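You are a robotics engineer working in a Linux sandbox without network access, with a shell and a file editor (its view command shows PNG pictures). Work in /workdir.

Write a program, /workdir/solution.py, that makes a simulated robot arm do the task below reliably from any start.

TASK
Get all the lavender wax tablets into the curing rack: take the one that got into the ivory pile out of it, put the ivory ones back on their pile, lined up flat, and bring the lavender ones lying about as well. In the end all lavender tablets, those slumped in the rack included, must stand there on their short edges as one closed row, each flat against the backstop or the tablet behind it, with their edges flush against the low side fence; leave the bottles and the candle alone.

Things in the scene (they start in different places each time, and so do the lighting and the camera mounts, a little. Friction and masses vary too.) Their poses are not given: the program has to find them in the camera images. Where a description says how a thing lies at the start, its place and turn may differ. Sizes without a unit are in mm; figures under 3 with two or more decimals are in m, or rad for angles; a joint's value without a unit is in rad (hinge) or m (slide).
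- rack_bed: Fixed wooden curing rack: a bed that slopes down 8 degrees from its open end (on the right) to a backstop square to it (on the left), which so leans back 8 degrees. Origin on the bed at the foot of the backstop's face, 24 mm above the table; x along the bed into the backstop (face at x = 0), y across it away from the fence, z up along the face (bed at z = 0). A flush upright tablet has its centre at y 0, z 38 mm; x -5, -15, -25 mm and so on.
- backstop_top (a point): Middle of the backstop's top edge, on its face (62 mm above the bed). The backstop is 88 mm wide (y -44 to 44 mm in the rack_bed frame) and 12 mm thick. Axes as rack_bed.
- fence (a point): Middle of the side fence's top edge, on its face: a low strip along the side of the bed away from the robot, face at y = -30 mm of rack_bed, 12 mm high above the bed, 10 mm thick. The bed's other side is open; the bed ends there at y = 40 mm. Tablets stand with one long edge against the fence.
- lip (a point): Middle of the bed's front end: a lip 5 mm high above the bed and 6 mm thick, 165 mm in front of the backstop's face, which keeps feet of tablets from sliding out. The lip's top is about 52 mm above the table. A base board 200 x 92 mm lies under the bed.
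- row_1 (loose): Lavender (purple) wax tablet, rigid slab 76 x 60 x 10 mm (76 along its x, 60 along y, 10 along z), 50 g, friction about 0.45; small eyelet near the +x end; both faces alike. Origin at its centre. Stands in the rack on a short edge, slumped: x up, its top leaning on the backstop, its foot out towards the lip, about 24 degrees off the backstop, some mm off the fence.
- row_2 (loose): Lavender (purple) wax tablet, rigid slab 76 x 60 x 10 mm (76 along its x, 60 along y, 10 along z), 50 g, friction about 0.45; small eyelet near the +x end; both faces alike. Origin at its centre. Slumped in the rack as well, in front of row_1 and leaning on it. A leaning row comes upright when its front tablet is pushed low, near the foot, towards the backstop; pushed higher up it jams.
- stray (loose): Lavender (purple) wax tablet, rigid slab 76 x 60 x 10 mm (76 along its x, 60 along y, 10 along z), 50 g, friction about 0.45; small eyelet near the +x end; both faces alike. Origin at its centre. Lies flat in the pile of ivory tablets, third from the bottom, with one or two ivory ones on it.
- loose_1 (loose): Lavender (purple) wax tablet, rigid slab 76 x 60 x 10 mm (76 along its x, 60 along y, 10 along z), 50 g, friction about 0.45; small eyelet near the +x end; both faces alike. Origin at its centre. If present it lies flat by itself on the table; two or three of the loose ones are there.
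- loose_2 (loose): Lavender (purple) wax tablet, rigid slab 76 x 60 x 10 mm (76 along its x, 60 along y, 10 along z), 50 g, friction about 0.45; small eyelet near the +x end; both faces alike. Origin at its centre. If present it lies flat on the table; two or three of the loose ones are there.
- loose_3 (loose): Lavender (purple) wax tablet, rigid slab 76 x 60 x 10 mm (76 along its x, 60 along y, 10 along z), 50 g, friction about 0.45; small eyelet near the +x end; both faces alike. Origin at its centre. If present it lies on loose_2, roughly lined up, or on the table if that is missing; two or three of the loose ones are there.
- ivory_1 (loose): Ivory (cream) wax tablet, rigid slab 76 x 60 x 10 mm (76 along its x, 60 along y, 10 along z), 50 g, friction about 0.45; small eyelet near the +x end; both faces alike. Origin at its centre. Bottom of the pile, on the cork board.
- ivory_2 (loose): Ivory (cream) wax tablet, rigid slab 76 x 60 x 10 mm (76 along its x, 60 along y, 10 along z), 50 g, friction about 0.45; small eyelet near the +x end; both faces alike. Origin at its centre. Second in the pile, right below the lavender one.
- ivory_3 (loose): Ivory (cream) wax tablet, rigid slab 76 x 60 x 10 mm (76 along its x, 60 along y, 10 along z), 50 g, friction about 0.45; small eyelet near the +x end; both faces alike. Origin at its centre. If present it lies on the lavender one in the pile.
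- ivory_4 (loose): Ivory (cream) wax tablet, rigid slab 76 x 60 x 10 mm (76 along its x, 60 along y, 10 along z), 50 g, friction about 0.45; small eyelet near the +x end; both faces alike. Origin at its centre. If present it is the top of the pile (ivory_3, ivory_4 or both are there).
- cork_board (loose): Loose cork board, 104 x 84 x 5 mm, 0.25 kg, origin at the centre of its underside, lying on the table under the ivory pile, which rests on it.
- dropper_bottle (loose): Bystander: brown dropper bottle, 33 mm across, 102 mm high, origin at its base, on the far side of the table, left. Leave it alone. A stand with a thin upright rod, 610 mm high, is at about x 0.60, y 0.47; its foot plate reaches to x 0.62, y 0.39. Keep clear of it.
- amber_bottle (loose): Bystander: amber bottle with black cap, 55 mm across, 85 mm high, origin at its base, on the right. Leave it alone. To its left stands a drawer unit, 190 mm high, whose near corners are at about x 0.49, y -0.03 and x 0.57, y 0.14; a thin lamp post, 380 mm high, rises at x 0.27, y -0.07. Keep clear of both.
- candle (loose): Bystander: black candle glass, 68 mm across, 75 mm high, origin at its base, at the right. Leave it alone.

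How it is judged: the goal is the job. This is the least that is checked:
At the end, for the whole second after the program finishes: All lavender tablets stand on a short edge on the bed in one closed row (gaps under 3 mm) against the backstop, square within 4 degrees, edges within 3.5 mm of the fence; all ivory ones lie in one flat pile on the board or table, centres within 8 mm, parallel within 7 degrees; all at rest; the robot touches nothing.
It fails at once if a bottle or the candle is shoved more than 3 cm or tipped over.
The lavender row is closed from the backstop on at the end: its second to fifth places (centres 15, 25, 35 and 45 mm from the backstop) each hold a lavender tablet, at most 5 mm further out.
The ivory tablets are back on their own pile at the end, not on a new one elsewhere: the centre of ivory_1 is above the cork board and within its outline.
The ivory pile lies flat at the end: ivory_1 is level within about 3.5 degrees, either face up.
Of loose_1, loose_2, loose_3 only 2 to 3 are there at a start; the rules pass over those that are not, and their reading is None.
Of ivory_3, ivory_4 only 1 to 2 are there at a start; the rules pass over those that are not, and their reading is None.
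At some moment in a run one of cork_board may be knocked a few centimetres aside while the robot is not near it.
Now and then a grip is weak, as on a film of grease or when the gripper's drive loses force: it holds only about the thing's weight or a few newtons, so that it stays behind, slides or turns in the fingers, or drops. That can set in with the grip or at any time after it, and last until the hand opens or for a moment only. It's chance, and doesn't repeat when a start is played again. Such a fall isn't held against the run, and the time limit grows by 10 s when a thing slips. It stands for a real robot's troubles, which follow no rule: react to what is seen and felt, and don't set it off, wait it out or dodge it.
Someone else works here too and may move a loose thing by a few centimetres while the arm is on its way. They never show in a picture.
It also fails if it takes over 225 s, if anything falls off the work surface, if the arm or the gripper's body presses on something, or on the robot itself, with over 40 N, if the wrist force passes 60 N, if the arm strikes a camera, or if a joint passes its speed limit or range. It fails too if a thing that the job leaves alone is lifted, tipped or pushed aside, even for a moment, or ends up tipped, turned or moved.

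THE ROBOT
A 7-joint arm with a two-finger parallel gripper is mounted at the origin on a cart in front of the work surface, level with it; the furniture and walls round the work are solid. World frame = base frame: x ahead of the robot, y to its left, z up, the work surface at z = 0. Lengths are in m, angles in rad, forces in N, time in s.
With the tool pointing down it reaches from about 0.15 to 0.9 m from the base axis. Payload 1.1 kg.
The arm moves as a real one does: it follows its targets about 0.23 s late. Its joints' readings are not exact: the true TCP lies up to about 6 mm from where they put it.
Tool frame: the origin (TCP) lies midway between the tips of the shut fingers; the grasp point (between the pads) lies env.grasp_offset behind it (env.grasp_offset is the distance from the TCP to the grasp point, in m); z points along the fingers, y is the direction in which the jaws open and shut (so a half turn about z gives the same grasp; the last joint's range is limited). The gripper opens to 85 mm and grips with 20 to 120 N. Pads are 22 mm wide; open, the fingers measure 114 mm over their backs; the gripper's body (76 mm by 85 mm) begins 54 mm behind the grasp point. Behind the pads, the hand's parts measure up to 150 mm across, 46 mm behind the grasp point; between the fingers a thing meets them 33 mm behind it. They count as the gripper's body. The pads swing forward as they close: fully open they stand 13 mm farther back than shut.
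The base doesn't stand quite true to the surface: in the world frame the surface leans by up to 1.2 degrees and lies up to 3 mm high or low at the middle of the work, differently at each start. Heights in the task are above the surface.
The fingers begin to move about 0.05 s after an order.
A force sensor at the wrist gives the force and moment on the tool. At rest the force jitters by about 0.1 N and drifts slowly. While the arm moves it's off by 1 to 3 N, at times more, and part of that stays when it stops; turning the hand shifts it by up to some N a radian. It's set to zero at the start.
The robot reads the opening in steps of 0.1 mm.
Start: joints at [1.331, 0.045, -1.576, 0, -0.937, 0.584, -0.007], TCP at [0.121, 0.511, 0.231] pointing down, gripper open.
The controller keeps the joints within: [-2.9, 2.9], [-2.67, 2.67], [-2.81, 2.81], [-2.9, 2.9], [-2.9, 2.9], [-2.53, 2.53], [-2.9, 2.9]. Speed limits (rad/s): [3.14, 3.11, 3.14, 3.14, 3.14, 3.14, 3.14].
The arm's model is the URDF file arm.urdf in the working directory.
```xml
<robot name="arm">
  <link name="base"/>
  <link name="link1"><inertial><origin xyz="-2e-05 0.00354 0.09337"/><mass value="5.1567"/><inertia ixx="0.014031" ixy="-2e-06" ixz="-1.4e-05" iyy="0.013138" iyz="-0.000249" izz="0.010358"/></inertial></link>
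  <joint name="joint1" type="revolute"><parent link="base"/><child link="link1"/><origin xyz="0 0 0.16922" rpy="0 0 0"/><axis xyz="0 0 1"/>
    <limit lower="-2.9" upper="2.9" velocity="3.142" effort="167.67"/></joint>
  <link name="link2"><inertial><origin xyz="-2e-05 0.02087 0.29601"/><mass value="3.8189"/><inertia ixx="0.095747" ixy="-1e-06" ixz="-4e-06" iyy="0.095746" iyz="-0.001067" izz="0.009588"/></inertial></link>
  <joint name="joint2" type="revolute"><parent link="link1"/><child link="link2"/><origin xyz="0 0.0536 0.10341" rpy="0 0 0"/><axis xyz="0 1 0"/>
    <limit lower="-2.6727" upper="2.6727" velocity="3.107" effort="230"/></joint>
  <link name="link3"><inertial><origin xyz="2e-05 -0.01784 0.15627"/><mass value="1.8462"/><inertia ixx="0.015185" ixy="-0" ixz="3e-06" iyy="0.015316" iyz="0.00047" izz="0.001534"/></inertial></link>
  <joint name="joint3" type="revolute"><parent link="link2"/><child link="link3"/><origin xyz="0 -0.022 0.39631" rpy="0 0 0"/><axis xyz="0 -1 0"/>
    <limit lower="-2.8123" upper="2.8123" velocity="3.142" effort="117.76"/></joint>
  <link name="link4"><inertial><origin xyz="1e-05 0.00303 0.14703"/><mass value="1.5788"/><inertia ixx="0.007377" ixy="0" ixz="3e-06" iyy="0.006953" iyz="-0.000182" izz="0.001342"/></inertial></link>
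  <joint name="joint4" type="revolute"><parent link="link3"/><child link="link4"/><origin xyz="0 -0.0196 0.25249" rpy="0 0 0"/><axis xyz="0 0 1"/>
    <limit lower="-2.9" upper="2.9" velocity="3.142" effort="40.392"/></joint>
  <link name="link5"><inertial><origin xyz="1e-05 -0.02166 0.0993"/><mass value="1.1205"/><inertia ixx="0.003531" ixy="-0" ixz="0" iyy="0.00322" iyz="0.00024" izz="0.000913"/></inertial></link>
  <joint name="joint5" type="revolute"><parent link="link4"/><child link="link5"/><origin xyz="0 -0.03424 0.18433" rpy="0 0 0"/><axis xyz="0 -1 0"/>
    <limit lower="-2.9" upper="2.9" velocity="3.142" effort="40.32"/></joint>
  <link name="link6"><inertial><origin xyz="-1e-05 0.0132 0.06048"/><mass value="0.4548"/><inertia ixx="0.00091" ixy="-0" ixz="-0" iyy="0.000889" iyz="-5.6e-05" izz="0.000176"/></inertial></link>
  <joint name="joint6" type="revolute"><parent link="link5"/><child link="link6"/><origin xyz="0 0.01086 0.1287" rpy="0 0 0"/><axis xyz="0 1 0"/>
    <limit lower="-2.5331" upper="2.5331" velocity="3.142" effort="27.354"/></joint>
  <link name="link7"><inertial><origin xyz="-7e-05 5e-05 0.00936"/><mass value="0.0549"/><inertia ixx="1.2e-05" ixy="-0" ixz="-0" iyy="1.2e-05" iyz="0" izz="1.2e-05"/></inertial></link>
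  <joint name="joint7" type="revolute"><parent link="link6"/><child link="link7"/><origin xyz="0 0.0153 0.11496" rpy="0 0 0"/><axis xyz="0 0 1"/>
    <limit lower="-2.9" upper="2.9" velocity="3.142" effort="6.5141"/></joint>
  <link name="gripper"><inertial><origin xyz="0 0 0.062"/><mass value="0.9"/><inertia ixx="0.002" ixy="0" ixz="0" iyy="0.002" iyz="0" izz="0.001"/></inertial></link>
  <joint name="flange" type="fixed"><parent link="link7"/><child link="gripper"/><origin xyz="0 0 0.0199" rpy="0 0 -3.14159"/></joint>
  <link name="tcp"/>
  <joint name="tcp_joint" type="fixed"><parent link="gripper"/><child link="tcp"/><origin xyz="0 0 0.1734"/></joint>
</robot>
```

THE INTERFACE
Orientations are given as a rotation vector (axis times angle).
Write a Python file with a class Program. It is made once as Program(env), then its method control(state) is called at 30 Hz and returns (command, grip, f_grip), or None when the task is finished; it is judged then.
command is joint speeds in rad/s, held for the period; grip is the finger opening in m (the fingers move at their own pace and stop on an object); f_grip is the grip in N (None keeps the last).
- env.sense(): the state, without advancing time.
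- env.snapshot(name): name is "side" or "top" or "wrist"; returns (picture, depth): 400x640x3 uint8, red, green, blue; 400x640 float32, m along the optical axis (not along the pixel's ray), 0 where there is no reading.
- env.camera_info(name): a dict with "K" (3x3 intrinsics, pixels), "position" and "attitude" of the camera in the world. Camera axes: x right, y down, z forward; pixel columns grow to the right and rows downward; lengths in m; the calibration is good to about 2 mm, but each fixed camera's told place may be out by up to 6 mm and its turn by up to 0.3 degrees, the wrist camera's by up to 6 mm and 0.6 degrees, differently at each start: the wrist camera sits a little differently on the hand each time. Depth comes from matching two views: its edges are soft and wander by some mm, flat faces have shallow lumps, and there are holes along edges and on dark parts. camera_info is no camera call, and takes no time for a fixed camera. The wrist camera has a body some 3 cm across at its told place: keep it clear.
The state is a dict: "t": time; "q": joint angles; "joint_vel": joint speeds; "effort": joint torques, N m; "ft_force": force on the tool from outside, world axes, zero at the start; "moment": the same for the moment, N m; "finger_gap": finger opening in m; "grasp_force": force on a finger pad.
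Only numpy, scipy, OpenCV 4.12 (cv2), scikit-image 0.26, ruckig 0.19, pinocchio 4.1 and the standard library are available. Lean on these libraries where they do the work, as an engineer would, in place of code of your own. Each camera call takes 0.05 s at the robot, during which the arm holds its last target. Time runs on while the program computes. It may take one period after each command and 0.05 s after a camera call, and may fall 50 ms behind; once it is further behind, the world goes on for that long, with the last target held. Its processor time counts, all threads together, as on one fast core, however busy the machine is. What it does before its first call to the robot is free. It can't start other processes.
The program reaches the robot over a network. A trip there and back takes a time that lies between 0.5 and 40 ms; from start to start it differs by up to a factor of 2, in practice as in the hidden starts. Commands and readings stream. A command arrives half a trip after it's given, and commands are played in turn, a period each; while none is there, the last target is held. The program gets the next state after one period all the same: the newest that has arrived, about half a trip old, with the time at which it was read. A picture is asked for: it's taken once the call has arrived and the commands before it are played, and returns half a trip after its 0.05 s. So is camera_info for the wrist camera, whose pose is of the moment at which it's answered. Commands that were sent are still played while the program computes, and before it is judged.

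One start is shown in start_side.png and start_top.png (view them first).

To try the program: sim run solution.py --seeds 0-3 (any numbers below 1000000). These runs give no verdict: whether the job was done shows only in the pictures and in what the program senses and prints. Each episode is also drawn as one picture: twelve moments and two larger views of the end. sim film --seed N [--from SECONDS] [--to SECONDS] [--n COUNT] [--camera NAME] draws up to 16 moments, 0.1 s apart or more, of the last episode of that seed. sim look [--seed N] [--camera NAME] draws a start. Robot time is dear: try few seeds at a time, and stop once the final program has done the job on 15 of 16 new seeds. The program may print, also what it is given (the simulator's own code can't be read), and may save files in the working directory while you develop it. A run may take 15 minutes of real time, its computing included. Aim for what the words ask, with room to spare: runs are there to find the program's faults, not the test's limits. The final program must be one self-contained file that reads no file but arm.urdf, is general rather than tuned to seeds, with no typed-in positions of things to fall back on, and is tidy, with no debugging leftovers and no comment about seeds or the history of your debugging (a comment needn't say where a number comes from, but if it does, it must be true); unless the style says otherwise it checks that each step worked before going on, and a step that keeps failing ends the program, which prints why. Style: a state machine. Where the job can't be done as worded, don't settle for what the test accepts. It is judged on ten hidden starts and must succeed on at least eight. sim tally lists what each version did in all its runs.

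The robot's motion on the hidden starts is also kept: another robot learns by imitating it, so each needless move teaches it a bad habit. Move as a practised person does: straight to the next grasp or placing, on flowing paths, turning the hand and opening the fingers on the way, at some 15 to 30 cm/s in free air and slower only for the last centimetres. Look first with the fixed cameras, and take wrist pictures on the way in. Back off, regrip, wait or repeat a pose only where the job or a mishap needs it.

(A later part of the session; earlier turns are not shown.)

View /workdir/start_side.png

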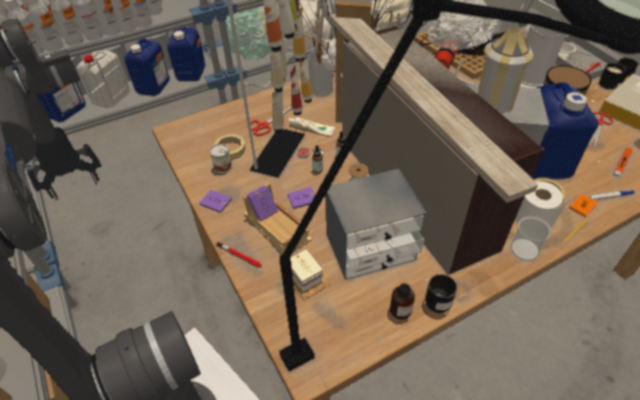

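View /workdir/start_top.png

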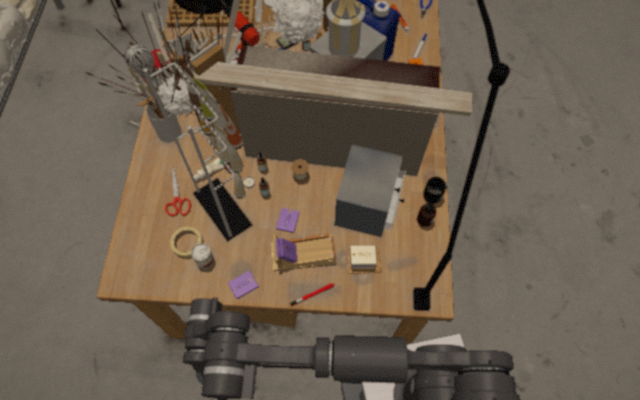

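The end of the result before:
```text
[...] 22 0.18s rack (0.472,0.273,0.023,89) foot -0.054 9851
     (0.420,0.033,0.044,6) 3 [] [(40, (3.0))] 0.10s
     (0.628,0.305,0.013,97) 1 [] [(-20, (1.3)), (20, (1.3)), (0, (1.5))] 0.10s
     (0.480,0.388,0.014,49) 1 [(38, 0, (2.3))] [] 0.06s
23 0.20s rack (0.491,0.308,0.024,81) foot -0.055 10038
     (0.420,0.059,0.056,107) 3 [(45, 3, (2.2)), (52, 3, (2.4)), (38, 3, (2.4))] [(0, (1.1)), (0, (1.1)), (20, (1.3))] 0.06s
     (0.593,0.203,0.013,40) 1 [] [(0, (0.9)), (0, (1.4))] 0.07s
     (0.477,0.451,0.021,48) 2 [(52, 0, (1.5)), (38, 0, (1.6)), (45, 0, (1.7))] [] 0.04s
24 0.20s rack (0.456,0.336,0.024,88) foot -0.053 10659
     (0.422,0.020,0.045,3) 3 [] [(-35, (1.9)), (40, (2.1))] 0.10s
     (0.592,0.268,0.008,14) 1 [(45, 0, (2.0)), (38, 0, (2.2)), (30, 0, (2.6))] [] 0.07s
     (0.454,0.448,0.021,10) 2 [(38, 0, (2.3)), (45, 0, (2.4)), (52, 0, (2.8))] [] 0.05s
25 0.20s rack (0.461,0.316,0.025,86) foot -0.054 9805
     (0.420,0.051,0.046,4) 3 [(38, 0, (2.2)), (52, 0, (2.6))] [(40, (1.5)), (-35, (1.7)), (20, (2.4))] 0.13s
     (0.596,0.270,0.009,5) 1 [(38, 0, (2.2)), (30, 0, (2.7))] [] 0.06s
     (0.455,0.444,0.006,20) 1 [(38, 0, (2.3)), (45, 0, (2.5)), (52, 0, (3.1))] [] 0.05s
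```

```bash
cd /workdir; cat > dev/why.py <<'E'
from off import *
ims=[]
for k,i in ((3,0),(12,0),(15,0),(20,0),(21,1),(4,2),(0,0),(24,0)):
    p=start(k);sc=p.scene;s=sc.stacks[i];ob=sc.obstacles();print(k,desc(s.face))
    for lean in (0,20,-20,40):
      for turn in (0,np.pi):
        g=S.Grasp(turn,np.radians(lean),1);T=g.tcp(s.face);h=S.hand_balls(.08);c=S.apply(T,h[:,:3]);d,dr=ob.distance(c);j=(d-h[:,3]).argmin()
        r=p.arm.posture(T,ob,h)
        print('  ',lean,round(turn),round((d-h[:,3])[j]*1000),h[j],c[j]-dr[j]*d[j],r and (r[0].round(2),round(r[1]*1000)))
    im=np.zeros((330,450,3),np.uint8);P=sc.standing;P=P[np.argsort(P[:,2])]
    for x,y,z,_ in P:
        if z<.6:cv2.rectangle(im,(int((.65-y)*500)-2,int((.85-x)*500)-2),(int((.65-y)*500)+2,int((.85-x)*500)+2),[int(v) for v in cv2.applyColorMap(np.uint8([[z*400]]),cv2.COLORMAP_TURBO)[0,0]],-1)
    for st in sc.stacks:
        c=S.apply(st.face,np.array([[-.038,-.03,0],[.038,-.03,0],[.038,.03,0],[-.038,.03,0]]));cv2.polylines(im,[np.int32(np.c_[.65-c[:,1],.85-c[:,0]]*500)],1,(255,255,255))
    for x,y in((.49,-.03),(.57,.14)):cv2.circle(im,(int((.65-y)*500),int((.85-x)*500)),2,(0,0,255),-1)
    ims.append(im)
cv2.imwrite('pics/a.png',np.vstack([np.hstack(ims[:4]),np.hstack(ims[4:])]))
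E
OMP_NUM_THREADS=1 python dev/why.py
```

View /workdir/pics/a.png

```text
3 (0.420,0.034,0.045,19)
   0 0 -4 [ 0.082  0.004 -0.142  0.027] [0.522  0.0552 0.1748] (array([ 0.07, -0.01, -2.08,  0.  , -0.79,  0.26, -0.27]), 40)
   0 3 10 [ 0.005  -0.046  -0.0173  0.007 ] [0.4254 0.0037 0.0445] None
   20 0 10 [-0.005   0.046  -0.0173  0.007 ] [0.4259 0.0038 0.0445] None
   20 3 3 [ 0.     0.    -0.15   0.044] [0.5025 0.0264 0.1657] None
   -20 0 -24 [ 0.082  0.004 -0.142  0.027] [0.5346 0.0673 0.1431] (array([ 0.14,  0.27, -1.79, -0.07, -0.92,  0.49, -0.18]), 12)
   -20 3 10 [ 0.005  -0.046  -0.0173  0.007 ] [0.4259 0.0038 0.0445] None
   40 0 10 [-0.005  -0.046  -0.0173  0.007 ] [0.4062 0.0605 0.0445] None
   40 3 -22 [ 0.     0.    -0.15   0.044] [0.5221 0.0559 0.155 ] None
12 (0.429,-0.090,0.047,170)
   0 0 10 [-0.005   0.046  -0.0173  0.007 ] [ 0.4393 -0.0608  0.0466] None
   0 3 10 [ 0.005  -0.046  -0.0173  0.007 ] [ 0.4393 -0.0608  0.0466] None
   20 0 8 [ 0.      0.054  -0.0963  0.018 ] [ 0.4829 -0.0267  0.1164] None
   20 3 10 [-0.005  -0.046  -0.0173  0.007 ] [ 0.4299 -0.0592  0.0466] None
   -20 0 7 [ 0.082  0.004 -0.142  0.027] [ 0.278  -0.065   0.1448] None
   -20 3 8 [ 0.     -0.054  -0.0963  0.018 ] [ 0.4829 -0.0267  0.1164] None
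   40 0 -9 [ 0.      0.054  -0.0963  0.018 ] [ 0.4935 -0.0376  0.1152] None
   40 3 10 [-0.005  -0.046  -0.0173  0.007 ] [ 0.4301 -0.0592  0.0466] None
15 (0.420,0.053,0.042,19)
   0 0 -3 [ 0.082  0.004 -0.142  0.027] [0.5132 0.0574 0.1746] (array([ 0.1 ,  0.01, -2.06,  0.02, -0.8 ,  0.27, -0.25]), 53)
   0 3 10 [ 0.005  -0.046  -0.0173  0.007 ] [0.4255 0.0228 0.0424] None
   20 0 10 [-0.005  -0.046  -0.0173  0.007 ] [0.4061 0.0796 0.0424] None
   20 3 7 [ 0.     0.    -0.15   0.044] [0.5121 0.0557 0.175 ] None
   -20 0 -25 [ 0.082  0.004 -0.142  0.027] [0.5347 0.087  0.1373] (array([ 0.16,  0.29, -1.77, -0.05, -0.93,  0.5 , -0.17]), 11)
   -20 3 10 [ 0.005  -0.046  -0.0173  0.007 ] [0.4259 0.0229 0.0424] None
   40 0 10 [-0.005  -0.046  -0.0173  0.007 ] [0.4063 0.0796 0.0424] None
   40 3 -18 [ 0.     0.    -0.15   0.044] [0.5225 0.0667 0.1548] None
20 (0.429,-0.104,0.055,171)
   0 0 10 [ 0.005   0.046  -0.0173  0.007 ] [ 0.4293 -0.0732  0.0549] None
   0 3 10 [-0.005  -0.046  -0.0173  0.007 ] [ 0.4293 -0.0732  0.0549] None
   20 0 10 [-0.005  -0.046  -0.0173  0.007 ] [ 0.4292 -0.134   0.0549] None
   20 3 10 [-0.005  -0.046  -0.0173  0.007 ] [ 0.4297 -0.0733  0.0549] None
   -20 0 7 [ 0.082  0.004 -0.142  0.027] [ 0.278  -0.0847  0.1547] None
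   -20 3 10 [ 0.005   0.046  -0.0173  0.007 ] [ 0.4292 -0.134   0.0549] None
   40 0 10 [-0.005   0.046  -0.0173  0.007 ] [ 0.4385 -0.0747  0.0549] None
   40 3 10 [-0.005  -0.046  -0.0173  0.007 ] [ 0.43   -0.0734  0.0549] None
21 (0.643,0.330,0.010,0)
   0 0 -11 [ 0.     -0.057  -0.0693  0.016 ] [0.6442 0.3922 0.0656] None
   0 3 -11 [ 0.      0.057  -0.0693  0.016 ] [0.6442 0.3922 0.0656] None
   20 0 -6 [ 0.     -0.057  -0.0693  0.016 ] [0.6326 0.3932 0.0653] (array([ 0.57,  0.52, -1.54, -0.25, -0.65,  0.17,  0.72]), 41)
   20 3 -10 [ 0.      0.057  -0.0693  0.016 ] [0.6567 0.3926 0.0654] None
   -20 0 -10 [ 0.     -0.057  -0.0693  0.016 ] [0.6567 0.3926 0.0654] (array([ 0.42,  0.86, -1.15,  0.14,  0.08,  1.54,  0.38]), 10)
   -20 3 -9 [ 0.082  0.004 -0.142  0.027] [0.5253 0.3513 0.1014] (array([ 0.57,  0.52, -1.54, -0.25, -0.65,  0.17, -2.42]), 41)
   40 0 -16 [ 0.     0.    -0.15   0.044] [0.5482 0.3485 0.1014] (array([ 0.72,  0.44, -1.84, -0.99, -0.57, -0.05,  1.51]), 25)
   40 3 -4 [ 0.     0.    -0.115  0.044] [0.7423 0.3347 0.0763] None
4 (0.459,0.499,0.019,138)
   0 0 -8 [ 0.      0.048  -0.0463  0.012 ] [0.4948 0.5371 0.0524] (array([ 0.82,  0.61, -1.35,  0.  , -0.79,  0.4 , -1.6 ]), 21)
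   0 3 -8 [ 0.     -0.048  -0.0463  0.012 ] [0.4948 0.5371 0.0524] (array([ 0.82,  0.61, -1.35,  0.  , -0.79,  0.4 ,  1.55]), 21)
   20 0 -9 [ 0.      0.048  -0.0463  0.012 ] [0.5008 0.5296 0.0537] (array([ 0.63,  0.65, -1.32,  0.36, -0.81,  0.46, -1.91]), 15)
   20 3 -6 [ 0.     -0.048  -0.0463  0.012 ] [0.4888 0.5446 0.0537] (array([ 1.01,  0.65, -1.33, -0.36, -0.83,  0.42,  1.87]), 170)
   -20 0 -6 [ 0.      0.048  -0.0463  0.012 ] [0.4888 0.5446 0.0537] (array([ 1.01,  0.65, -1.33, -0.36, -0.83,  0.42, -1.27]), 170)
   -20 3 -9 [ 0.     -0.048  -0.0463  0.012 ] [0.5008 0.5296 0.0537] (array([ 0.63,  0.65, -1.32,  0.36, -0.81,  0.46,  1.23]), 15)
   40 0 -11 [ 0.      0.048  -0.0463  0.012 ] [0.5066 0.5224 0.0499] None
   40 3 -6 [ 0.     -0.057  -0.0693  0.016 ] [0.4776 0.5588 0.0611] (array([ 1.17,  0.78, -1.28, -0.66, -0.9 ,  0.5 ,  2.12]), 117)
0 (0.447,-0.087,0.053,118)
   0 0 -1 [ 0.      0.057  -0.0693  0.016 ] [ 0.5038 -0.0476  0.1058] None
   0 3 -1 [ 0.     -0.057  -0.0693  0.016 ] [ 0.5038 -0.0476  0.1058] None
   20 0 10 [-0.005  -0.046  -0.0173  0.007 ] [ 0.4224 -0.1053  0.0535] None
   20 3 -6 [ 0.     -0.057  -0.0693  0.016 ] [ 0.4937 -0.0374  0.1061] (array([ 0.07, -0.05, -2.14, -0.39, -0.79,  0.16,  1.37]), 40)
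   -20 0 -6 [ 0.      0.057  -0.0693  0.016 ] [ 0.4937 -0.0374  0.1061] (array([ 0.07, -0.05, -2.14, -0.39, -0.79,  0.16, -1.77]), 40)
   -20 3 10 [ 0.005   0.046  -0.0173  0.007 ] [ 0.4224 -0.1053  0.0535] None
   40 0 10 [-0.005  -0.046  -0.0173  0.007 ] [ 0.4223 -0.1051  0.0535] (array([-0.53,  0.57, -1.48,  0.36, -1.21,  0.5 , -2.64]), 12)
   40 3 -10 [ 0.     -0.057  -0.0693  0.016 ] [ 0.4839 -0.0336  0.0974] (array([ 0.38, -0.02, -2.29, -0.86, -0.78,  0.21,  2.01]), 64)
24 (0.422,0.020,0.045,3)
   0 0 -25 [ 0.082  0.004 -0.142  0.027] [0.5047 0.0221 0.1745] (array([ 0.02,  0.01, -2.06,  0.02, -0.81,  0.25, -0.03]), 42)
   0 3 10 [ 0.005  -0.046  -0.0173  0.007 ] [ 0.4188 -0.01    0.045 ] None
   20 0 10 [-0.005   0.046  -0.0173  0.007 ] [ 0.4192 -0.01    0.045 ] None
   20 3 -19 [ 0.     0.    -0.15   0.044] [0.492  0.0247 0.1752] None
   -20 0 -19 [ 0.     0.    -0.15   0.044] [0.492  0.0247 0.1752] None
   -20 3 10 [ 0.005  -0.046  -0.0173  0.007 ] [ 0.4192 -0.01    0.045 ] None
   40 0 10 [-0.005  -0.046  -0.0173  0.007 ] [0.4168 0.0499 0.045 ] (array([-0.23, -0.41, -2.59,  0.61, -0.84, -0.51, -0.79]), 25)
   40 3 -44 [ 0.     0.    -0.15   0.044] [0.5078 0.0241 0.1553] None
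```

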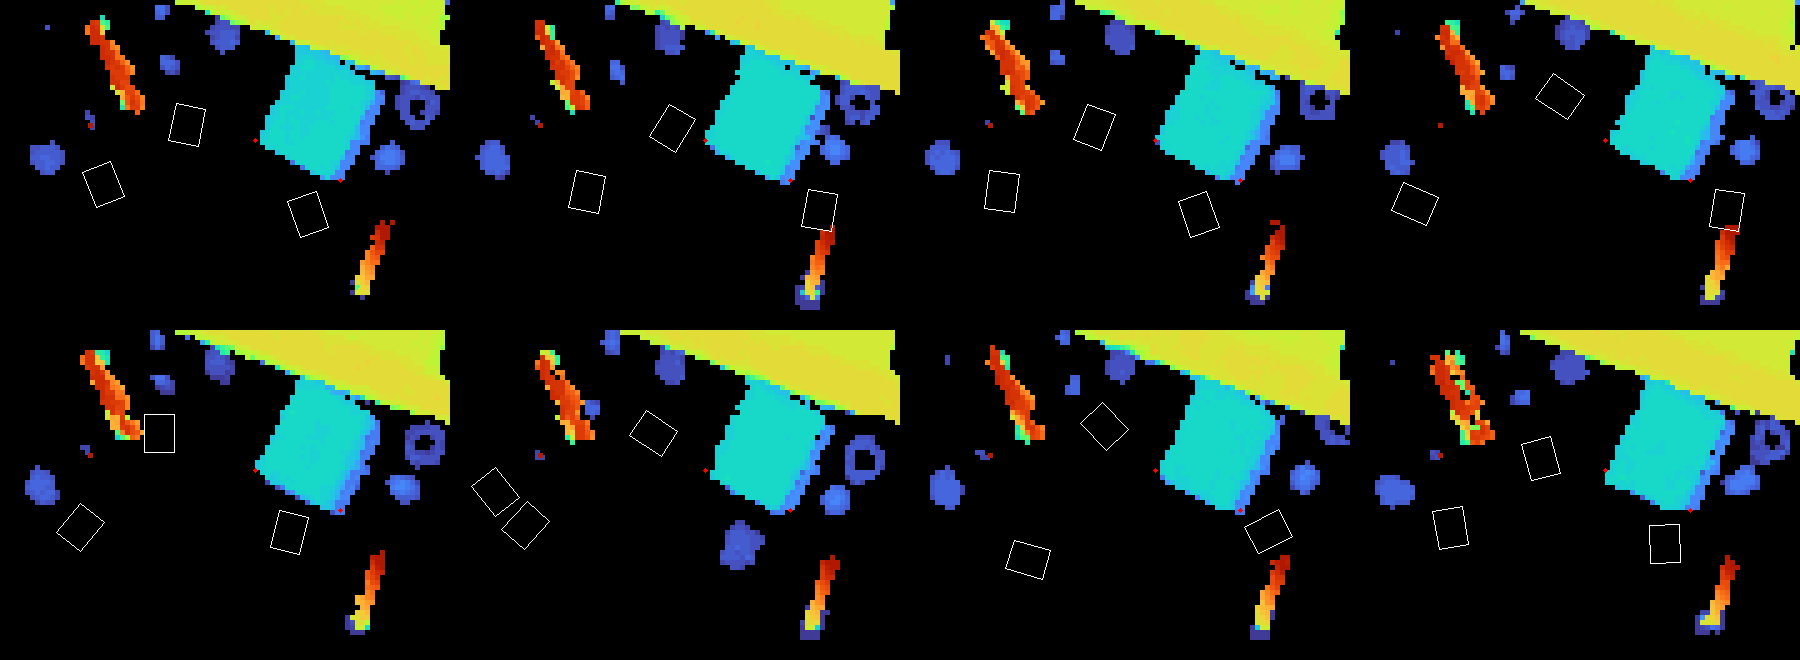

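```bash
cd /workdir; python - <<'E'
s=open('solution.py').read()
s=s.replace("FLAT_LEANS = np.radians([0, 20, -20, 40, -35])       # and","FLAT_LEANS = np.radians([0, 12, -12, 24, -24, 36, -36, 48])     # and")
s=s.replace("(0.082, 0.004, -0.142, 0.027),","(0.082, 0.004, -0.142, 0.023),")
s=s.replace('''    filled = np.logical_or.accumulate(solid[:, :, low::-1], axis=2)[:, :, ::-1]
    solid[:, :, :low + 1] = filled
''','''    hanging = cv2.dilate(solid[:, :, low + 3:low + 12].any(2).astype(np.uint8), np.ones((3, 3), np.uint8)) > 0
    solid[:, :, :low + 1] |= np.logical_or.accumulate(solid[:, :, low::-1], axis=2)[:, :, ::-1] & ~hanging[..., None]
''')
s=s.replace('''    pale = view.pale & view.valid & in_workspace(view.points) & (heights > 0.036) & (heights < 0.12)
''','''    taller = cv2.dilate(cv2.medianBlur((view.valid & (heights > 0.068)).astype(np.uint8), 5), np.ones((13, 13), np.uint8))
    pale = view.pale & view.valid & in_workspace(view.points) & (heights > 0.036) & (taller == 0)
''')
a=s.index("    def posture(");b=s.index("    def within_limits")
s=s[:a]+'''    def posture(self, goal, obstacles):
        """A relaxed posture for the TCP pose goal and the links' clearance in it, or None."""
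        wrist = goal[:3, 3] - 0.3 * goal[:3, 2]
        q = self.REST.copy()
        q[0] = max(np.arctan2(wrist[1], wrist[0]), 0) + 0.3     # come in from the side away from the lamp
        seen = self.tcp(q)[:3, :3].T @ goal[:3, :3]
        roll = np.arctan2(seen[1, 0] - seen[0, 1], seen[0, 0] + seen[1, 1])
        for q[6] in [roll] if abs(roll) < 2.2 else [np.sign(roll) * 2.5, -np.sign(roll) * 2.5]:
            found = self.descend(q, goal, obstacles)
            if found:
                return found
        return None

    def descend(self, q, goal, obstacles):
        wanted, no_hand = 0.04, np.zeros((0, 4))
        for _ in range(16):
            frames = self.frames([q])
            J, error = self.pose_error(frames, goal)
            clearance, index, gradient = self.clearances(frames, obstacles, no_hand, wanted)
            beyond = np.clip(q, self.LOWER + 0.08, self.UPPER - 0.08) - q
            stiffness = np.where(clearance[index] < 0.015, 5.0, 2.0)
            A = np.vstack([30 * J, stiffness[:, None] * gradient, np.diag(self.REST_PULL),
                           np.diag(2.0 * (beyond != 0)), 0.08 * np.eye(7)])
            b = np.r_[30 * error, stiffness * (wanted - clearance[index]), self.REST_PULL * (self.REST - q),
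                      2 * beyond, np.zeros(7)]
            step = np.linalg.solve(A.T @ A, A.T @ b)
            q = q + step * min(1, 0.4 / np.abs(step).max())
            if np.abs(step).max() < 0.01:
                break
        q = self.nearby(q, goal)
        frames = self.frames([q])
        clearance = self.clearances(frames, obstacles, no_hand)[0].min()
        if apart(frames[0, 7], goal)[0] < 1e-3 and self.within_limits(q) and clearance > 0.006 and q[0] > self.LEFT_OF_LAMP:
            return q, clearance
        return None

'''+s[b:]
s=s.replace(" and q[0] > self.LEFT_OF_LAMP","")
s=s.replace("LOWER = np.array([-0.8,","LOWER = np.array([-0.2,")
s=s.replace("self.arm.posture(tcp, obstacles, hand)","self.arm.posture(tcp, obstacles)").replace("self.arm.posture(approach[-1], obstacles, self.hand(push_gap))","self.arm.posture(approach[-1], obstacles)")
open('solution.py','w').write(s)
s=open('dev/off.py').read()
s=s[:s.index("    for s in sc.stacks:")]+'''    f=lambda g:[(round(np.degrees(x[1].lean)),round(x[1].turn),round(float(x[0]),1)) for x in g]
    for s in sc.stacks:
        t=time.process_time();d0=desc(s.face);o=''
        if s is sc.pile:
            fl=p.flat_grasps(s,1,ob,(0,np.pi)) or p.flat_grasps(s,1,ob,(np.pi/2,-np.pi/2));s.add(3-s.layers);ob=sc.obstacles();o=f'ivory {f(fl)}'
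        g=p.rack_grasps(s.face,ob);fl=[]
        if not g: fl=p.flat_grasps(s,1,ob,(0,np.pi)) or p.flat_grasps(s,1,ob,(np.pi/2,-np.pi/2))
        if not g or o:print('    ',d0,o,'rack',f(g),'flat',f(fl),f'{time.process_time()-t:.2f}s')
'''
open('dev/off.py','w').write(s)
E
OMP_NUM_THREADS=1 python dev/off.py 2>&1
```

```text
0 0.30s rack (0.534,0.395,0.023,80) foot -0.054 8902
     (0.447,-0.087,0.053,118) ivory [(20, 2, 2.2)] rack [] flat [] 0.43s
     (0.657,0.241,0.019,44)  rack [] flat [(0, 0, 0.9), (20, 0, 1.3), (0, 3, 1.4), (20, 3, 2.5)] 0.15s
1 0.20s rack (0.443,0.368,0.021,95) foot -0.054 9204
     (0.419,0.118,0.052,17) ivory [(0, 0, 1.0), (20, 0, 1.3), (40, 0, 2.7)] rack [(30, 0, 2.8)] flat [] 0.31s
2 0.23s rack (0.487,0.302,0.025,82) foot -0.054 8287
     (0.426,-0.077,0.054,96) ivory [(20, 3, 1.5), (-20, 0, 1.5), (40, 3, 1.8)] rack [(45, 3, 2.2), (38, 3, 2.4), (52, 3, 2.4)] flat [] 0.21s
3 0.29s rack (0.454,0.318,0.023,90) foot -0.055 8140
     (0.420,0.034,0.045,19) ivory [(0, 2, 1.5), (0, -2, 1.5), (20, -2, 1.6)] rack [] flat [(0, 2, 1.5), (0, -2, 1.5), (20, -2, 1.6)] 0.34s
4 0.22s rack (0.474,0.368,0.022,82) foot -0.053 8892
     (0.526,0.559,0.061,39) ivory [(20, 0, 0.8), (40, 0, 1.1), (-35, 3, 2.0)] rack [(38, 0, 1.6), (52, 0, 2.0), (45, 0, 2.2)] flat [] 0.29s
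     (0.644,0.242,0.007,56)  rack [] flat [(0, 0, 0.9), (0, 3, 1.3), (20, 0, 1.6), (20, 3, 2.8)] 0.16s
     (0.459,0.499,0.019,138)  rack [] flat [(0, -2, 1.1), (20, -2, 1.1), (40, -2, 1.5)] 0.13s
5 0.20s rack (0.491,0.351,0.023,85) foot -0.053 9033
     (0.439,0.103,0.041,5) ivory [(20, 0, 1.3), (40, 0, 1.5), (-35, 3, 1.8)] rack [(38, 0, 2.3), (30, 0, 2.3)] flat [] 0.27s
6 0.21s rack (0.493,0.332,0.024,87) foot -0.055 8224
     (0.446,0.079,0.050,73) ivory [(0, 3, 1.1), (0, 0, 1.1), (20, 3, 1.5)] rack [(45, 3, 2.1), (52, 3, 2.3), (38, 3, 2.4)] flat [] 0.09s
7 0.27s rack (0.478,0.322,0.023,83) foot -0.052 8893
     (0.431,-0.033,0.052,129) ivory [(20, 3, 1.4), (-20, 0, 1.4), (40, 3, 1.7)] rack [(45, 3, 2.3), (38, 3, 2.4), (52, 3, 2.6)] flat [] 0.07s
8 0.30s rack (0.456,0.337,0.024,92) foot -0.051 8828
     (0.415,0.018,0.047,175) ivory [(40, 3, 1.5), (-35, 0, 1.6)] rack [(38, 3, 2.2), (30, 3, 3.5)] flat [] 0.29s
9 0.32s rack (0.463,0.381,0.021,91) foot -0.053 9200
     (0.422,0.063,0.056,126) ivory [(0, 0, 1.1), (20, 3, 1.2), (0, 3, 1.4)] rack [(45, 3, 2.2), (38, 3, 2.4), (52, 3, 2.4)] flat [] 0.09s
10 0.29s rack (0.528,0.366,0.023,82) foot -0.054 8631
     (0.417,0.050,0.051,141) ivory [(0, 0, 1.2), (20, 3, 1.2), (-20, 0, 1.3)] rack [(45, 3, 2.3), (38, 3, 2.4), (52, 3, 2.6)] flat [] 0.11s
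     (0.659,0.248,0.002,109)  rack [] flat [(0, 3, 1.0), (0, 0, 1.0), (20, 0, 2.1)] 0.26s
11 0.27s rack (0.458,0.326,0.023,78) foot -0.054 9618
     (0.415,0.027,0.044,11) ivory [(0, 2, 1.5), (0, -2, 1.5), (20, -2, 1.6)] rack [] flat [(-35, 3, 2.3)] 0.26s
12 0.23s rack (0.466,0.276,0.023,81) foot -0.054 9116
     (0.429,-0.090,0.047,170) ivory [(-20, -2, 1.8), (20, 2, 1.8)] rack [] flat [(20, 2, 1.9), (-20, -2, 1.9)] 0.59s
13 0.23s rack (0.484,0.329,0.022,84) foot -0.054 8808
     (0.422,0.026,0.046,172) ivory [(20, 3, 1.5), (40, 3, 1.5), (-20, 0, 1.7)] rack [(38, 3, 2.2), (30, 3, 2.9)] flat [] 0.13s
14 0.23s rack (0.454,0.351,0.023,94) foot -0.054 8745
     (0.427,-0.030,0.051,117) ivory [(-20, 0, 1.3), (20, 3, 1.3), (40, 3, 1.8)] rack [(45, 3, 2.2), (38, 3, 2.4), (52, 3, 2.5)] flat [] 0.06s
     (0.611,0.239,0.009,89)  rack [] flat [(0, 0, 0.9), (0, 3, 1.0), (20, 0, 2.5), (20, 3, 2.5)] 0.20s
15 0.23s rack (0.482,0.340,0.022,80) foot -0.054 8320
     (0.420,0.053,0.042,19) ivory [(0, -2, 1.5), (0, 2, 1.5), (20, -2, 1.6)] rack [] flat [(-35, 3, 2.3)] 0.30s
16 0.24s rack (0.520,0.352,0.024,85) foot -0.054 8464
     (0.414,0.085,0.056,75) ivory [(0, 0, 1.0), (0, 3, 1.0), (20, 3, 1.5)] rack [(45, 3, 2.1), (52, 3, 2.3), (38, 3, 2.7)] flat [] 0.11s
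17 0.25s rack (0.472,0.294,0.023,86) foot -0.052 9013
     (0.411,0.061,0.045,163) ivory [(20, 3, 1.3), (0, 0, 1.4), (-20, 0, 1.5)] rack [(38, 3, 2.4), (30, 3, 2.6), (45, 3, 2.6)] flat [] 0.12s
18 0.22s rack (0.481,0.304,0.021,80) foot -0.057 8733
     (0.433,0.058,0.044,161) ivory [(20, 3, 1.3), (0, 0, 1.3), (-20, 0, 1.5)] rack [(38, 3, 2.4), (45, 3, 2.5), (52, 3, 3.5)] flat [] 0.08s
     (0.670,0.195,0.010,64)  rack [] flat [(0, 0, 1.0), (-20, 0, 2.2), (20, 3, 2.6)] 0.06s
19 0.21s rack (0.488,0.313,0.021,81) foot -0.054 8432
     (0.426,0.044,0.049,14) ivory [(0, 2, 1.5), (0, -2, 1.5), (20, -2, 1.6)] rack [(38, 0, 3.7)] flat [] 0.19s
20 0.24s rack (0.479,0.363,0.026,88) foot -0.055 8492
     (0.429,-0.104,0.055,171) ivory [(-20, -2, 1.8), (20, 2, 1.8), (40, 2, 3.2)] rack [] flat [(20, 2, 1.8), (-20, -2, 1.8)] 0.75s
     (0.657,0.230,0.012,55)  rack [] flat [(0, 0, 0.9), (0, 3, 1.3), (20, 0, 1.6), (20, 3, 2.1)] 0.13s
21 0.20s rack (0.519,0.361,0.023,83) foot -0.054 8936
     (0.445,0.071,0.057,166) ivory [(20, 3, 1.3), (0, 0, 1.4), (-20, 0, 1.6)] rack [(38, 3, 2.1), (45, 3, 2.4), (52, 3, 3.9)] flat [] 0.08s
22 0.22s rack (0.472,0.273,0.023,89) foot -0.054 8490
     (0.420,0.033,0.044,6) ivory [(40, 0, 3.0)] rack [] flat [(-35, 3, 1.8), (40, 0, 2.7)] 0.26s
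     (0.628,0.305,0.013,97)  rack [] flat [(20, 0, 1.3), (0, 0, 1.3), (0, 3, 1.5)] 0.24s
23 0.28s rack (0.491,0.308,0.024,81) foot -0.055 8513
     (0.420,0.059,0.056,107) ivory [(0, 3, 1.1), (0, 0, 1.1), (20, 3, 1.3)] rack [(45, 3, 2.2), (52, 3, 2.4), (38, 3, 2.4)] flat [] 0.07s
     (0.593,0.203,0.013,40)  rack [] flat [(0, 0, 0.9), (-20, 0, 1.2), (0, 3, 1.4)] 0.15s
24 0.23s rack (0.456,0.336,0.024,88) foot -0.053 9221
     (0.422,0.020,0.045,3) ivory [(-35, 3, 1.8), (40, 0, 2.6)] rack [(38, 0, 3.3), (52, 0, 3.4)] flat [] 0.18s
25 0.22s rack (0.461,0.316,0.025,86) foot -0.054 8586
     (0.420,0.051,0.046,4) ivory [(40, 0, 1.5), (-35, 3, 1.7), (20, 0, 2.4)] rack [(38, 0, 2.2)] flat [] 0.20s
```

```bash
cd /workdir; python - <<'E'
import re
s=open('solution.py').read()
s=re.sub(r"FLAT_LEANS = .*","FLAT_LEANS = np.radians([0, 13, -13, 26, -26, 38, -38])     # and for laying it down flat again",s)
s=s.replace("return min(OPEN, self.width + 0.02)","return min(OPEN, self.width + 0.016)")
s=s.replace('''    def cell_points(self):''','''    def note_standing(self, view):
        """Replace what the fixed cameras saw of the tall clutter by the wrist camera's sharper view."""
        kernel = np.ones((5, 5), np.uint8)
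        depth = np.where(view.valid, view.depth, cv2.dilate(view.depth, np.ones((3, 3), np.uint8)))
        nearest, farthest = cv2.erode(depth, kernel), cv2.dilate(depth, kernel)
        local = apply(inv(view.camera), self.standing[:, :3])
        u, v = np.round(local @ view.K[:2].T / np.maximum(local[:, 2:], 1e-3)).astype(int).T
        inside = (local[:, 2] > 0.05) & (local[:, 2] < 0.35) & (u >= 0) & (u < depth.shape[1]) & (v >= 0) & (v < depth.shape[0])
        seen_through = np.zeros(len(local), bool)
        seen_through[inside] = nearest[v[inside], u[inside]] > local[inside, 2] + 0.004
        points = view.sample(3, (farthest - nearest < 0.02) & (depth < 0.38) & (view.points[..., 2] > 0.035))
        points = points[in_workspace(points) & ~near_hand(apply(inv(view.tcp), points))]
        points = points[~self.over_rack(points, 0.015) & ~self.near_stacks(points, 0.045)]
        cloud = np.vstack([np.column_stack([points, np.full(len(points), 0.002)]), self.standing[~seen_through]])
        cells = np.floor(cloud[:, :3] / 0.008).astype(int) @ [1, 1 << 10, 1 << 20]
        self.standing = cloud[np.unique(cells, return_index=True)[1]]

    def cell_points(self):''')
s=s.replace('''    def __init__(self, picture, depth, K, camera):''','''    def __init__(self, picture, depth, K, camera, tcp):''')
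s=s.replace("self.rays, self.camera, self.depth = self.rays_by_lens[lens], camera, depth","self.rays, self.K, self.camera, self.tcp, self.depth = self.rays_by_lens[lens], K, camera, tcp, depth")
s=s.replace('self.arm.base @ pose(info["position"], info["attitude"]))','self.arm.base @ pose(info["position"], info["attitude"]), self.tcp())')
s=s.replace("self.wrist_lens, tcp @ self.mount)","self.wrist_lens, tcp @ self.mount, tcp)")
s=s.replace("        view.level()\n        return view, tcp","        view.level()\n        return view")
s=s.replace("        view, tcp = self.wrist_view()\n","        view = self.wrist_view()\n        tcp = view.tcp\n")
s=s.replace('View(picture, depth, info["K"], told)','View(picture, depth, info["K"], told, np.eye(4))')
s=s.replace("def note_rough(self, view, lavender, hand):","def note_rough(self, view, lavender):")
s=s.replace("& (np.linalg.norm(points - hand, axis=1) > 0.05))","& ~near_hand(apply(inv(view.tcp), points)))")
s=s.replace(", True, tcp[:3, 3])",", True)").replace(", True, self.tcp()[:3, 3])",", True)")
s=s.replace('''def hand_balls(''','''def near_hand(points):
    """Which points (tool frame) may belong to the hand or to what it holds."""
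    x, y, z = np.abs(points[:, 0]), np.abs(points[:, 1]), points[:, 2]
    return ((x < 0.045) & (y < 0.085) & (z < 0.005)) | (np.linalg.norm(points, axis=1) < 0.065)


def hand_balls(''')
s=s.replace('''            in_hand = apply(inv(tcp), points)[:, 2] < 0.002
''','''            x, _, z = apply(inv(tcp), points).T
            in_hand = (np.abs(x) < 0.022) & (z < 0.003)
''')
s=s.replace("        scene.note_relief(view)\n","        scene.note_relief(view)\n        scene.note_standing(view)\n")
s=s.replace('''    posts = [(x, y, z) for x, y, top in THIN_POSTS for z in np.arange(0, top, cell)]
    return np.vstack([np.column_stack([origin + (np.argwhere(solid) + 0.5) * cell, np.full(solid.sum(), 0.003)]),
                      np.column_stack([posts, np.full(len(posts), 0.018)])])
''','''    return np.column_stack([origin + (np.argwhere(solid) + 0.5) * cell, np.full(solid.sum(), 0.004)])
''')
s=s.replace('''        return Obstacles(np.vstack([self.standing, np.column_stack([low, np.zeros(len(low))])]), boxes)''','''        posts = [(x, y, z, 0.018) for x, y, top in THIN_POSTS for z in np.arange(0, top, 0.01)]
        return Obstacles(np.vstack([self.standing, posts, np.column_stack([low, np.zeros(len(low))])]), boxes)''')
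# wrist prefilter
s=s.replace('''        wrist = goal[:3, 3] - 0.3 * goal[:3, 2]
''','''        if obstacles.clearance(goal, self.WRIST_BALLS) < 0.006:
            return None
        wrist = goal[:3, 3] - 0.3 * goal[:3, 2]
''')
s=s.replace('''    COLUMN_RADIUS,''','''    WRIST_BALLS = np.array([(0, 0, -z, 0.04) for z in (0.21, 0.26, 0.308)])       # tool frame
    COLUMN_RADIUS,''')
a=s.index("    def flat_grasps(");b=s.index("    def lay_pose")
s=s[:a]+'''    def flat_grasps(self, stack, layers, obstacles):
        """(cost, grasp, posture) of the grasps with which a stack can be laid down elsewhere."""
        options = [(abs(lean), Grasp(turn, lean, layers)) for lean in FLAT_LEANS for turn in (0, np.pi)]
        options += [(abs(lean) + 0.7 * layers, Grasp(turn, lean, 1)) for lean in FLAT_LEANS for turn in (np.pi / 2, -np.pi / 2)]
        found = []
        for cost, grasp in sorted(options, key=lambda option: option[0]):
            pick = self.reach(grasp.tcp(stack.face), obstacles, hand_balls(grasp.opening))
            places = self.pile_places(grasp.load(False), obstacles) if pick and self.goes_on_pile(stack) else [(0,)]
            if pick and places:
                found.append((cost + self.travel(self.q, pick[0]) + pick[1] + places[0][0], grasp, pick[0]))
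            if len(found) >= 4:
                break
        return sorted(found, key=lambda option: option[0])

    def grasps(self, stack, layers, obstacles):
        """Grasps of a stack, the best first; those that need a regrip come last."""
        if stack.lavender:
            yield from self.rack_grasps(stack.face, obstacles)
        yield from self.flat_grasps(stack, layers, obstacles)

'''+s[b:]
s=s.replace("        front, reach = -scene.row * THICK, max(-0.003, 0.0)\n","        front = -scene.row * THICK\n")
open('solution.py','w').write(s)
s=open('dev/off.py').read()
s=s.replace("p.flat_grasps(s,1,ob,(0,np.pi)) or p.flat_grasps(s,1,ob,(np.pi/2,-np.pi/2))","p.flat_grasps(s,1,ob)")
open('dev/off.py','w').write(s)
E
cat > dev/pl.py <<'E'
from off import *
for k in range(26):
    p=start(k);view=p.fixed_view('top');heights=view.height(view.points)
    taller = cv2.dilate(cv2.medianBlur((view.valid & (heights > 0.068)).astype(np.uint8), 5), np.ones((13, 13), np.uint8))
    pale = view.pale & view.valid & S.in_workspace(view.points) & (heights > 0.036)&(taller==0)
    pale[pale] = ~p.scene.over_rack(view.points[pale], 0.004)
    print(k,[(desc(f),round(m*1000)) for f,m in S.rough_faces(view,pale)])
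E
OMP_NUM_THREADS=1 python dev/pl.py
```

```text
0 [('(0.447,-0.087,0.053,118)', 7)]
1 [('(0.419,0.118,0.052,17)', 2), ('(0.525,0.565,0.063,27)', 6)]
2 [('(0.426,-0.077,0.054,96)', 6)]
3 [('(0.420,0.034,0.045,19)', 4), ('(0.536,0.540,0.058,29)', 28)]
4 [('(0.410,0.076,0.057,148)', 7), ('(0.526,0.559,0.061,39)', 5)]
5 [('(0.439,0.103,0.041,5)', 3), ('(0.532,0.554,0.063,37)', 16)]
6 [('(0.535,0.555,0.062,12)', 13), ('(0.446,0.079,0.050,73)', 7)]
7 [('(0.431,-0.033,0.052,129)', 11), ('(0.532,0.560,0.063,36)', 13)]
8 [('(0.415,0.018,0.047,175)', 8)]
9 [('(0.422,0.063,0.056,126)', 5)]
10 [('(0.417,0.050,0.051,141)', 2), ('(0.556,0.579,0.059,127)', 37)]
11 [('(0.415,0.027,0.044,11)', 3)]
12 [('(0.429,-0.090,0.047,170)', 5)]
13 [('(0.422,0.026,0.046,172)', 6)]
14 [('(0.427,-0.030,0.051,117)', 7), ('(0.529,0.567,0.061,34)', 12)]
15 [('(0.420,0.053,0.042,19)', 1)]
16 [('(0.525,0.551,0.065,34)', 9), ('(0.414,0.085,0.056,75)', 4)]
17 [('(0.411,0.061,0.045,163)', 5)]
18 [('(0.534,0.570,0.059,2)', 14), ('(0.433,0.058,0.044,161)', 3)]
19 [('(0.426,0.044,0.049,14)', 8), ('(0.539,0.562,0.061,28)', 25)]
20 [('(0.429,-0.104,0.055,171)', 6), ('(0.526,0.553,0.064,25)', 9)]
21 [('(0.445,0.071,0.057,166)', 4), ('(0.524,0.559,0.061,121)', 20)]
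22 [('(0.546,0.567,0.054,137)', 33), ('(0.420,0.033,0.044,6)', 2)]
23 [('(0.420,0.059,0.056,107)', 4)]
24 [('(0.422,0.020,0.045,3)', 7)]
25 [('(0.420,0.051,0.046,4)', 2)]
```

```bash
cd /workdir; python - <<'E'
s=open('solution.py').read()
a=s.index("def find_pile(");b=s.index("def standing_things(")
s=s[:a]+'''def find_pile(top, side, scene):
    """The pile's top face: pale, of a tablet's size, at the pile's height and with lavender below it."""
    heights = top.height(top.points)
    pale = top.pale & top.valid & in_workspace(top.points) & (heights > 0.036) & (heights < 0.1)
    pale[pale] = ~scene.over_rack(top.points[pale], 0.004)
    lavender = np.vstack([view.sample(1, view.lavender) for view in (top, side)])
    lavender = lavender[np.abs(lavender[:, 2] - BOARD - (BELOW_STRAY + 0.5) * THICK) < THICK]

    def doubt(found):
        face, misfit = found
        stripe = np.sum(np.linalg.norm(lavender[:, :2] - face[:2, 3], axis=1) < 0.05)
        return misfit + 2 * max(0, abs(face[2, 3] - 0.05) - 0.006) + 0.001 * max(0, 10 - stripe)

    best = min(rough_faces(top, pale), key=doubt, default=None)
    return best[0] if best and doubt(best) < 0.04 else None


'''+s[b:]
s=s.replace("find_pile(top, scene)","find_pile(top, side, scene)")
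open('solution.py','w').write(s)
E
cat > dev/hook.py <<'E'


import pickle as _pk, os as _os, time as _tm
_Base = Program
class Program(_Base):
    def __init__(s, env):
        s.log=[];s.pics=[];s.ev=[]
        super().__init__(env)
    def wrist_view(s):
        snap=s.env.snapshot
        class E:
            sense=s.env.sense
            def snapshot(_,n):
                s._raw=snap(n);return s._raw
        env=s.env;s.env=E
        E.snapshot=lambda n:(setattr(s,'_raw',snap(n)),s._raw)[1]
        v=super().wrist_view();s.env=env
        s.pics.append(dict(t=s.state['t'],name=s.name,img=s._raw[0],dep=s._raw[1].astype(np.float32),cam=v.camera,tcp=v.tcp,K=v.K))
        return v
    def look(s,*a,**k):
        t=_tm.process_time();f=super().look(*a,**k);p=s.pics[-1];sc=s.scene
        p.update(rack=sc.rack.copy(),front=f,load=s.load and s.load.face.copy(),stacks=[(x.face.copy(),x.lavender,x.height,x.seen) for x in sc.stacks],cpu=_tm.process_time()-t)
        return f
    def enter(s,name):
        s.ev.append((s.state['t'],name));super().enter(name)
    def note_row(s,front):
        l=inv(s.scene.rack)@front
        print('      row front',np.round(l[:3,3]*1000,1),'tilt',round(np.degrees(apart(front,s.scene.slot(1))[1]),1))
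        super().note_row(front)
    def inject(s,st,r): return r
    def control(s,st):
        t=_tm.process_time()
        try:r=super().control(st)
        except Exception:
            import traceback;traceback.print_exc(file=__import__('sys').stdout);r=None
        if r is not None:r=s.inject(st,r)
        s.log.append(dict(st,qc=s.q.copy(),name=s.name,grip=s.grip,cpu=_tm.process_time()-t,held=s.load is not None))
        if r is None:
            sc=s.scene;tag=f'{sc.rack[0,3]*100:.0f}_{sc.rack[1,3]*100:.0f}_{int(_tm.time()*10)%100000}' if sc else 'x'
            print('LOG',tag)
            _pk.dump(dict(log=s.log,pics=s.pics,ev=s.ev,base=s.arm.base,relief=sc.relief,standing=sc.standing),open(f'data/r_{tag}.pkl','wb'))
        return r
E
cat > dev/run.sh <<'E'
#!/bin/bash
cd /workdir; cat solution.py dev/hook.py $2 > dev/t.py; sim run dev/t.py --seeds $1 | tee dev/last.txt
python - <<'P'
import re,os
seed=None
for l in open('/workdir/dev/last.txt'):
    m=re.match(r'seed (\d+):',l)
    if m:seed=m[1]
    m=re.search(r'LOG (\S+)',l)
    if m:os.replace(f'/workdir/data/r_{m[1]}.pkl',f'/workdir/data/s{seed}.pkl')
P
E
chmod +x dev/run.sh; OMP_NUM_THREADS=1 python dev/off.py 2>&1 | grep -A0 ivory | cut -c1-200; df -h . | tail -1; time dev/run.sh 6
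```

```text
     (0.447,-0.087,0.053,118) ivory [(13, 2, 2.6)] rack [] flat [] 0.72s
--
     (0.419,0.118,0.052,17) ivory [(0, 0, 1.0), (-13, 0, 1.2), (13, 0, 1.2), (26, 0, 2.0)] rack [(30, 0, 2.8)] flat [] 0.27s
--
     (0.426,-0.077,0.054,96) ivory [(-13, 0, 1.4), (13, 3, 1.4), (26, 3, 1.5), (-26, 0, 1.5)] rack [(45, 3, 2.2), (38, 3, 2.4), (52, 3, 2.4)] flat [] 0.19s
--
     (0.420,0.034,0.045,19) ivory [(13, 0, 1.5), (-13, 3, 1.6), (0, 2, 2.2), (0, -2, 2.2)] rack [] flat [(13, 0, 1.5), (-13, 3, 1.6), (0, -2, 2.2), (0, 2, 2.2)] 0.26s
--
     (0.410,0.076,0.057,148) ivory [(13, 3, 1.1), (0, 0, 1.2), (-13, 0, 1.3), (13, 0, 1.5)] rack [(45, 3, 2.2), (38, 3, 2.4), (52, 3, 2.6)] flat [] 0.10s
--
     (0.439,0.103,0.041,5) ivory [(13, 0, 1.2), (26, 0, 1.4), (38, 0, 1.4), (-26, 3, 1.8)] rack [(38, 0, 2.3), (30, 0, 2.3)] flat [] 0.30s
--
     (0.446,0.079,0.050,73) ivory [(0, 3, 1.1), (0, 0, 1.1), (13, 3, 1.4), (13, 0, 1.5)] rack [(45, 3, 2.1), (52, 3, 2.3), (38, 3, 2.4)] flat [] 0.10s
--
     (0.431,-0.033,0.052,129) ivory [(-13, 0, 1.4), (13, 3, 1.4), (26, 3, 1.4), (-26, 0, 1.4)] rack [(45, 3, 2.3), (38, 3, 2.4), (52, 3, 2.6)] flat [] 0.10s
--
     (0.415,0.018,0.047,175) ivory [(13, 3, 1.4), (38, 3, 1.5), (-38, 0, 1.6), (0, 2, 2.4)] rack [(38, 3, 2.2), (30, 3, 3.6)] flat [] 0.38s
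--
     (0.422,0.063,0.056,126) ivory [(0, 0, 1.1), (13, 3, 1.1), (13, 0, 1.5), (0, 3, 1.5)] rack [(45, 3, 2.2), (38, 3, 2.4), (52, 3, 2.4)] flat [] 0.08s
--
     (0.417,0.050,0.051,141) ivory [(0, 0, 1.2), (13, 3, 1.2), (-13, 0, 1.3), (13, 0, 1.5)] rack [(45, 3, 2.3), (38, 3, 2.5), (52, 3, 2.6)] flat [] 0.11s
--
     (0.415,0.027,0.044,11) ivory [(13, 0, 1.4), (0, 2, 2.2), (0, -2, 2.2), (-38, 3, 2.6)] rack [] flat [(13, 0, 1.4), (0, 2, 2.2), (0, -2, 2.2), (-38, 3, 2.8)] 0.42s
--
     (0.429,-0.090,0.047,170) ivory [(13, 2, 2.5), (-13, -2, 2.5), (-26, -2, 3.2), (26, 2, 3.2)] rack [] flat [(-13, -2, 2.5), (13, 2, 2.5), (-26, -2, 3.4), (26, 2, 3.4)] 0.51s
--
     (0.422,0.026,0.046,172) ivory [(38, 3, 1.4), (13, 3, 1.7), (26, 3, 2.1), (-26, 0, 2.4)] rack [(38, 3, 2.2), (30, 3, 2.9)] flat [] 0.18s
--
     (0.427,-0.030,0.051,117) ivory [(-26, 0, 1.3), (26, 3, 1.3), (-13, 0, 1.5), (13, 3, 1.5)] rack [(45, 3, 2.2), (38, 3, 2.4), (52, 3, 2.5)] flat [] 0.07s
--
     (0.420,0.053,0.042,19) ivory [(13, 0, 1.4), (-13, 3, 1.6), (0, 2, 2.2), (-38, 3, 2.5)] rack [] flat [(13, 0, 1.4), (-13, 3, 1.6), (0, 2, 2.2), (-38, 3, 2.5)] 0.40s
--
     (0.414,0.085,0.056,75) ivory [(0, 0, 1.0), (0, 3, 1.0), (13, 3, 1.4), (13, 0, 1.5)] rack [(45, 3, 2.1), (52, 3, 2.3), (38, 3, 2.8)] flat [] 0.13s
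--
     (0.411,0.061,0.045,163) ivory [(13, 3, 1.2), (0, 0, 1.4), (-13, 0, 1.5), (13, 0, 1.6)] rack [(38, 3, 2.4), (45, 3, 2.6), (30, 3, 2.7)] flat [] 0.13s
--
     (0.433,0.058,0.044,161) ivory [(26, 3, 1.3), (0, 0, 1.3), (-13, 0, 1.5), (-26, 0, 1.5)] rack [(38, 3, 2.4), (45, 3, 2.5), (52, 3, 3.5)] flat [] 0.16s
--
     (0.426,0.044,0.049,14) ivory [(13, 0, 1.4), (0, 2, 2.2), (0, -2, 2.2), (-38, 3, 2.4)] rack [(38, 0, 3.8)] flat [] 0.30s
--
     (0.429,-0.104,0.055,171) ivory [(-13, -2, 2.5), (13, 2, 2.5), (26, 2, 2.5), (-26, -2, 2.5)] rack [] flat [(13, 2, 2.5), (-13, -2, 2.5), (-26, -2, 3.1), (26, 2, 3.1)] 0.94s
--
     (0.445,0.071,0.057,166) ivory [(13, 3, 1.2), (0, 0, 1.4), (-13, 0, 1.5), (13, 0, 1.9)] rack [(38, 3, 2.1), (45, 3, 2.4), (52, 3, 3.9)] flat [] 0.11s
--
     (0.420,0.033,0.044,6) ivory [(13, 0, 1.4), (-38, 3, 1.7), (0, 2, 2.2), (0, -2, 2.2)] rack [] flat [(13, 0, 1.4), (-38, 3, 1.9), (0, 2, 2.2), (0, -2, 2.2)] 0.46s
--
     (0.420,0.059,0.056,107) ivory [(0, 3, 1.1), (0, 0, 1.1), (13, 3, 1.1), (13, 0, 1.5)] rack [(45, 3, 2.2), (52, 3, 2.4), (38, 3, 2.4)] flat [] 0.07s
--
     (0.422,0.020,0.045,3) ivory [(-38, 3, 2.1), (-26, 2, 2.3), (26, -2, 2.5), (38, -2, 2.8)] rack [(38, 0, 3.4)] flat [] 0.32s
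--
     (0.420,0.051,0.046,4) ivory [(13, 0, 1.3), (38, 0, 1.5), (-38, 3, 1.6), (0, 2, 2.2)] rack [(38, 0, 2.2), (52, 0, 2.7)] flat [] 0.25s
/dev/vda        252G  2.8G   79G   4% /
seed 6: ran (26.89 s, 0.51 s of it while the program computed)
  peaks (forces smoothed over 0.04 s; joint_speed as a share of its limit): {'wrist_N': 29.14, 'joint_speed': 0.59}; upsets: ['cork_board knocked at 7.0 s']
  printed:
       5.0 s  tidy_row: the hand met something
       5.4 s  search: the hand met something
      10.2 s  pick: the fingers did not close on the tablet
      14.1 s  pick: the fingers did not close on the tablet
      18.0 s  pick: the fingers did not close on the tablet
      21.9 s  pick: the fingers did not close on the tablet
      25.6 s  pick: the fingers did not close on the tablet
      25.6 s  giving up in pick: the fingers did not close on the tablet
    LOG 49_32_86638
seed 6 drawn, picture: /workdir/pics/film_28_6.png
1 run

real	2m0.845s
user	0m0.128s
sys	0m0.055s
```

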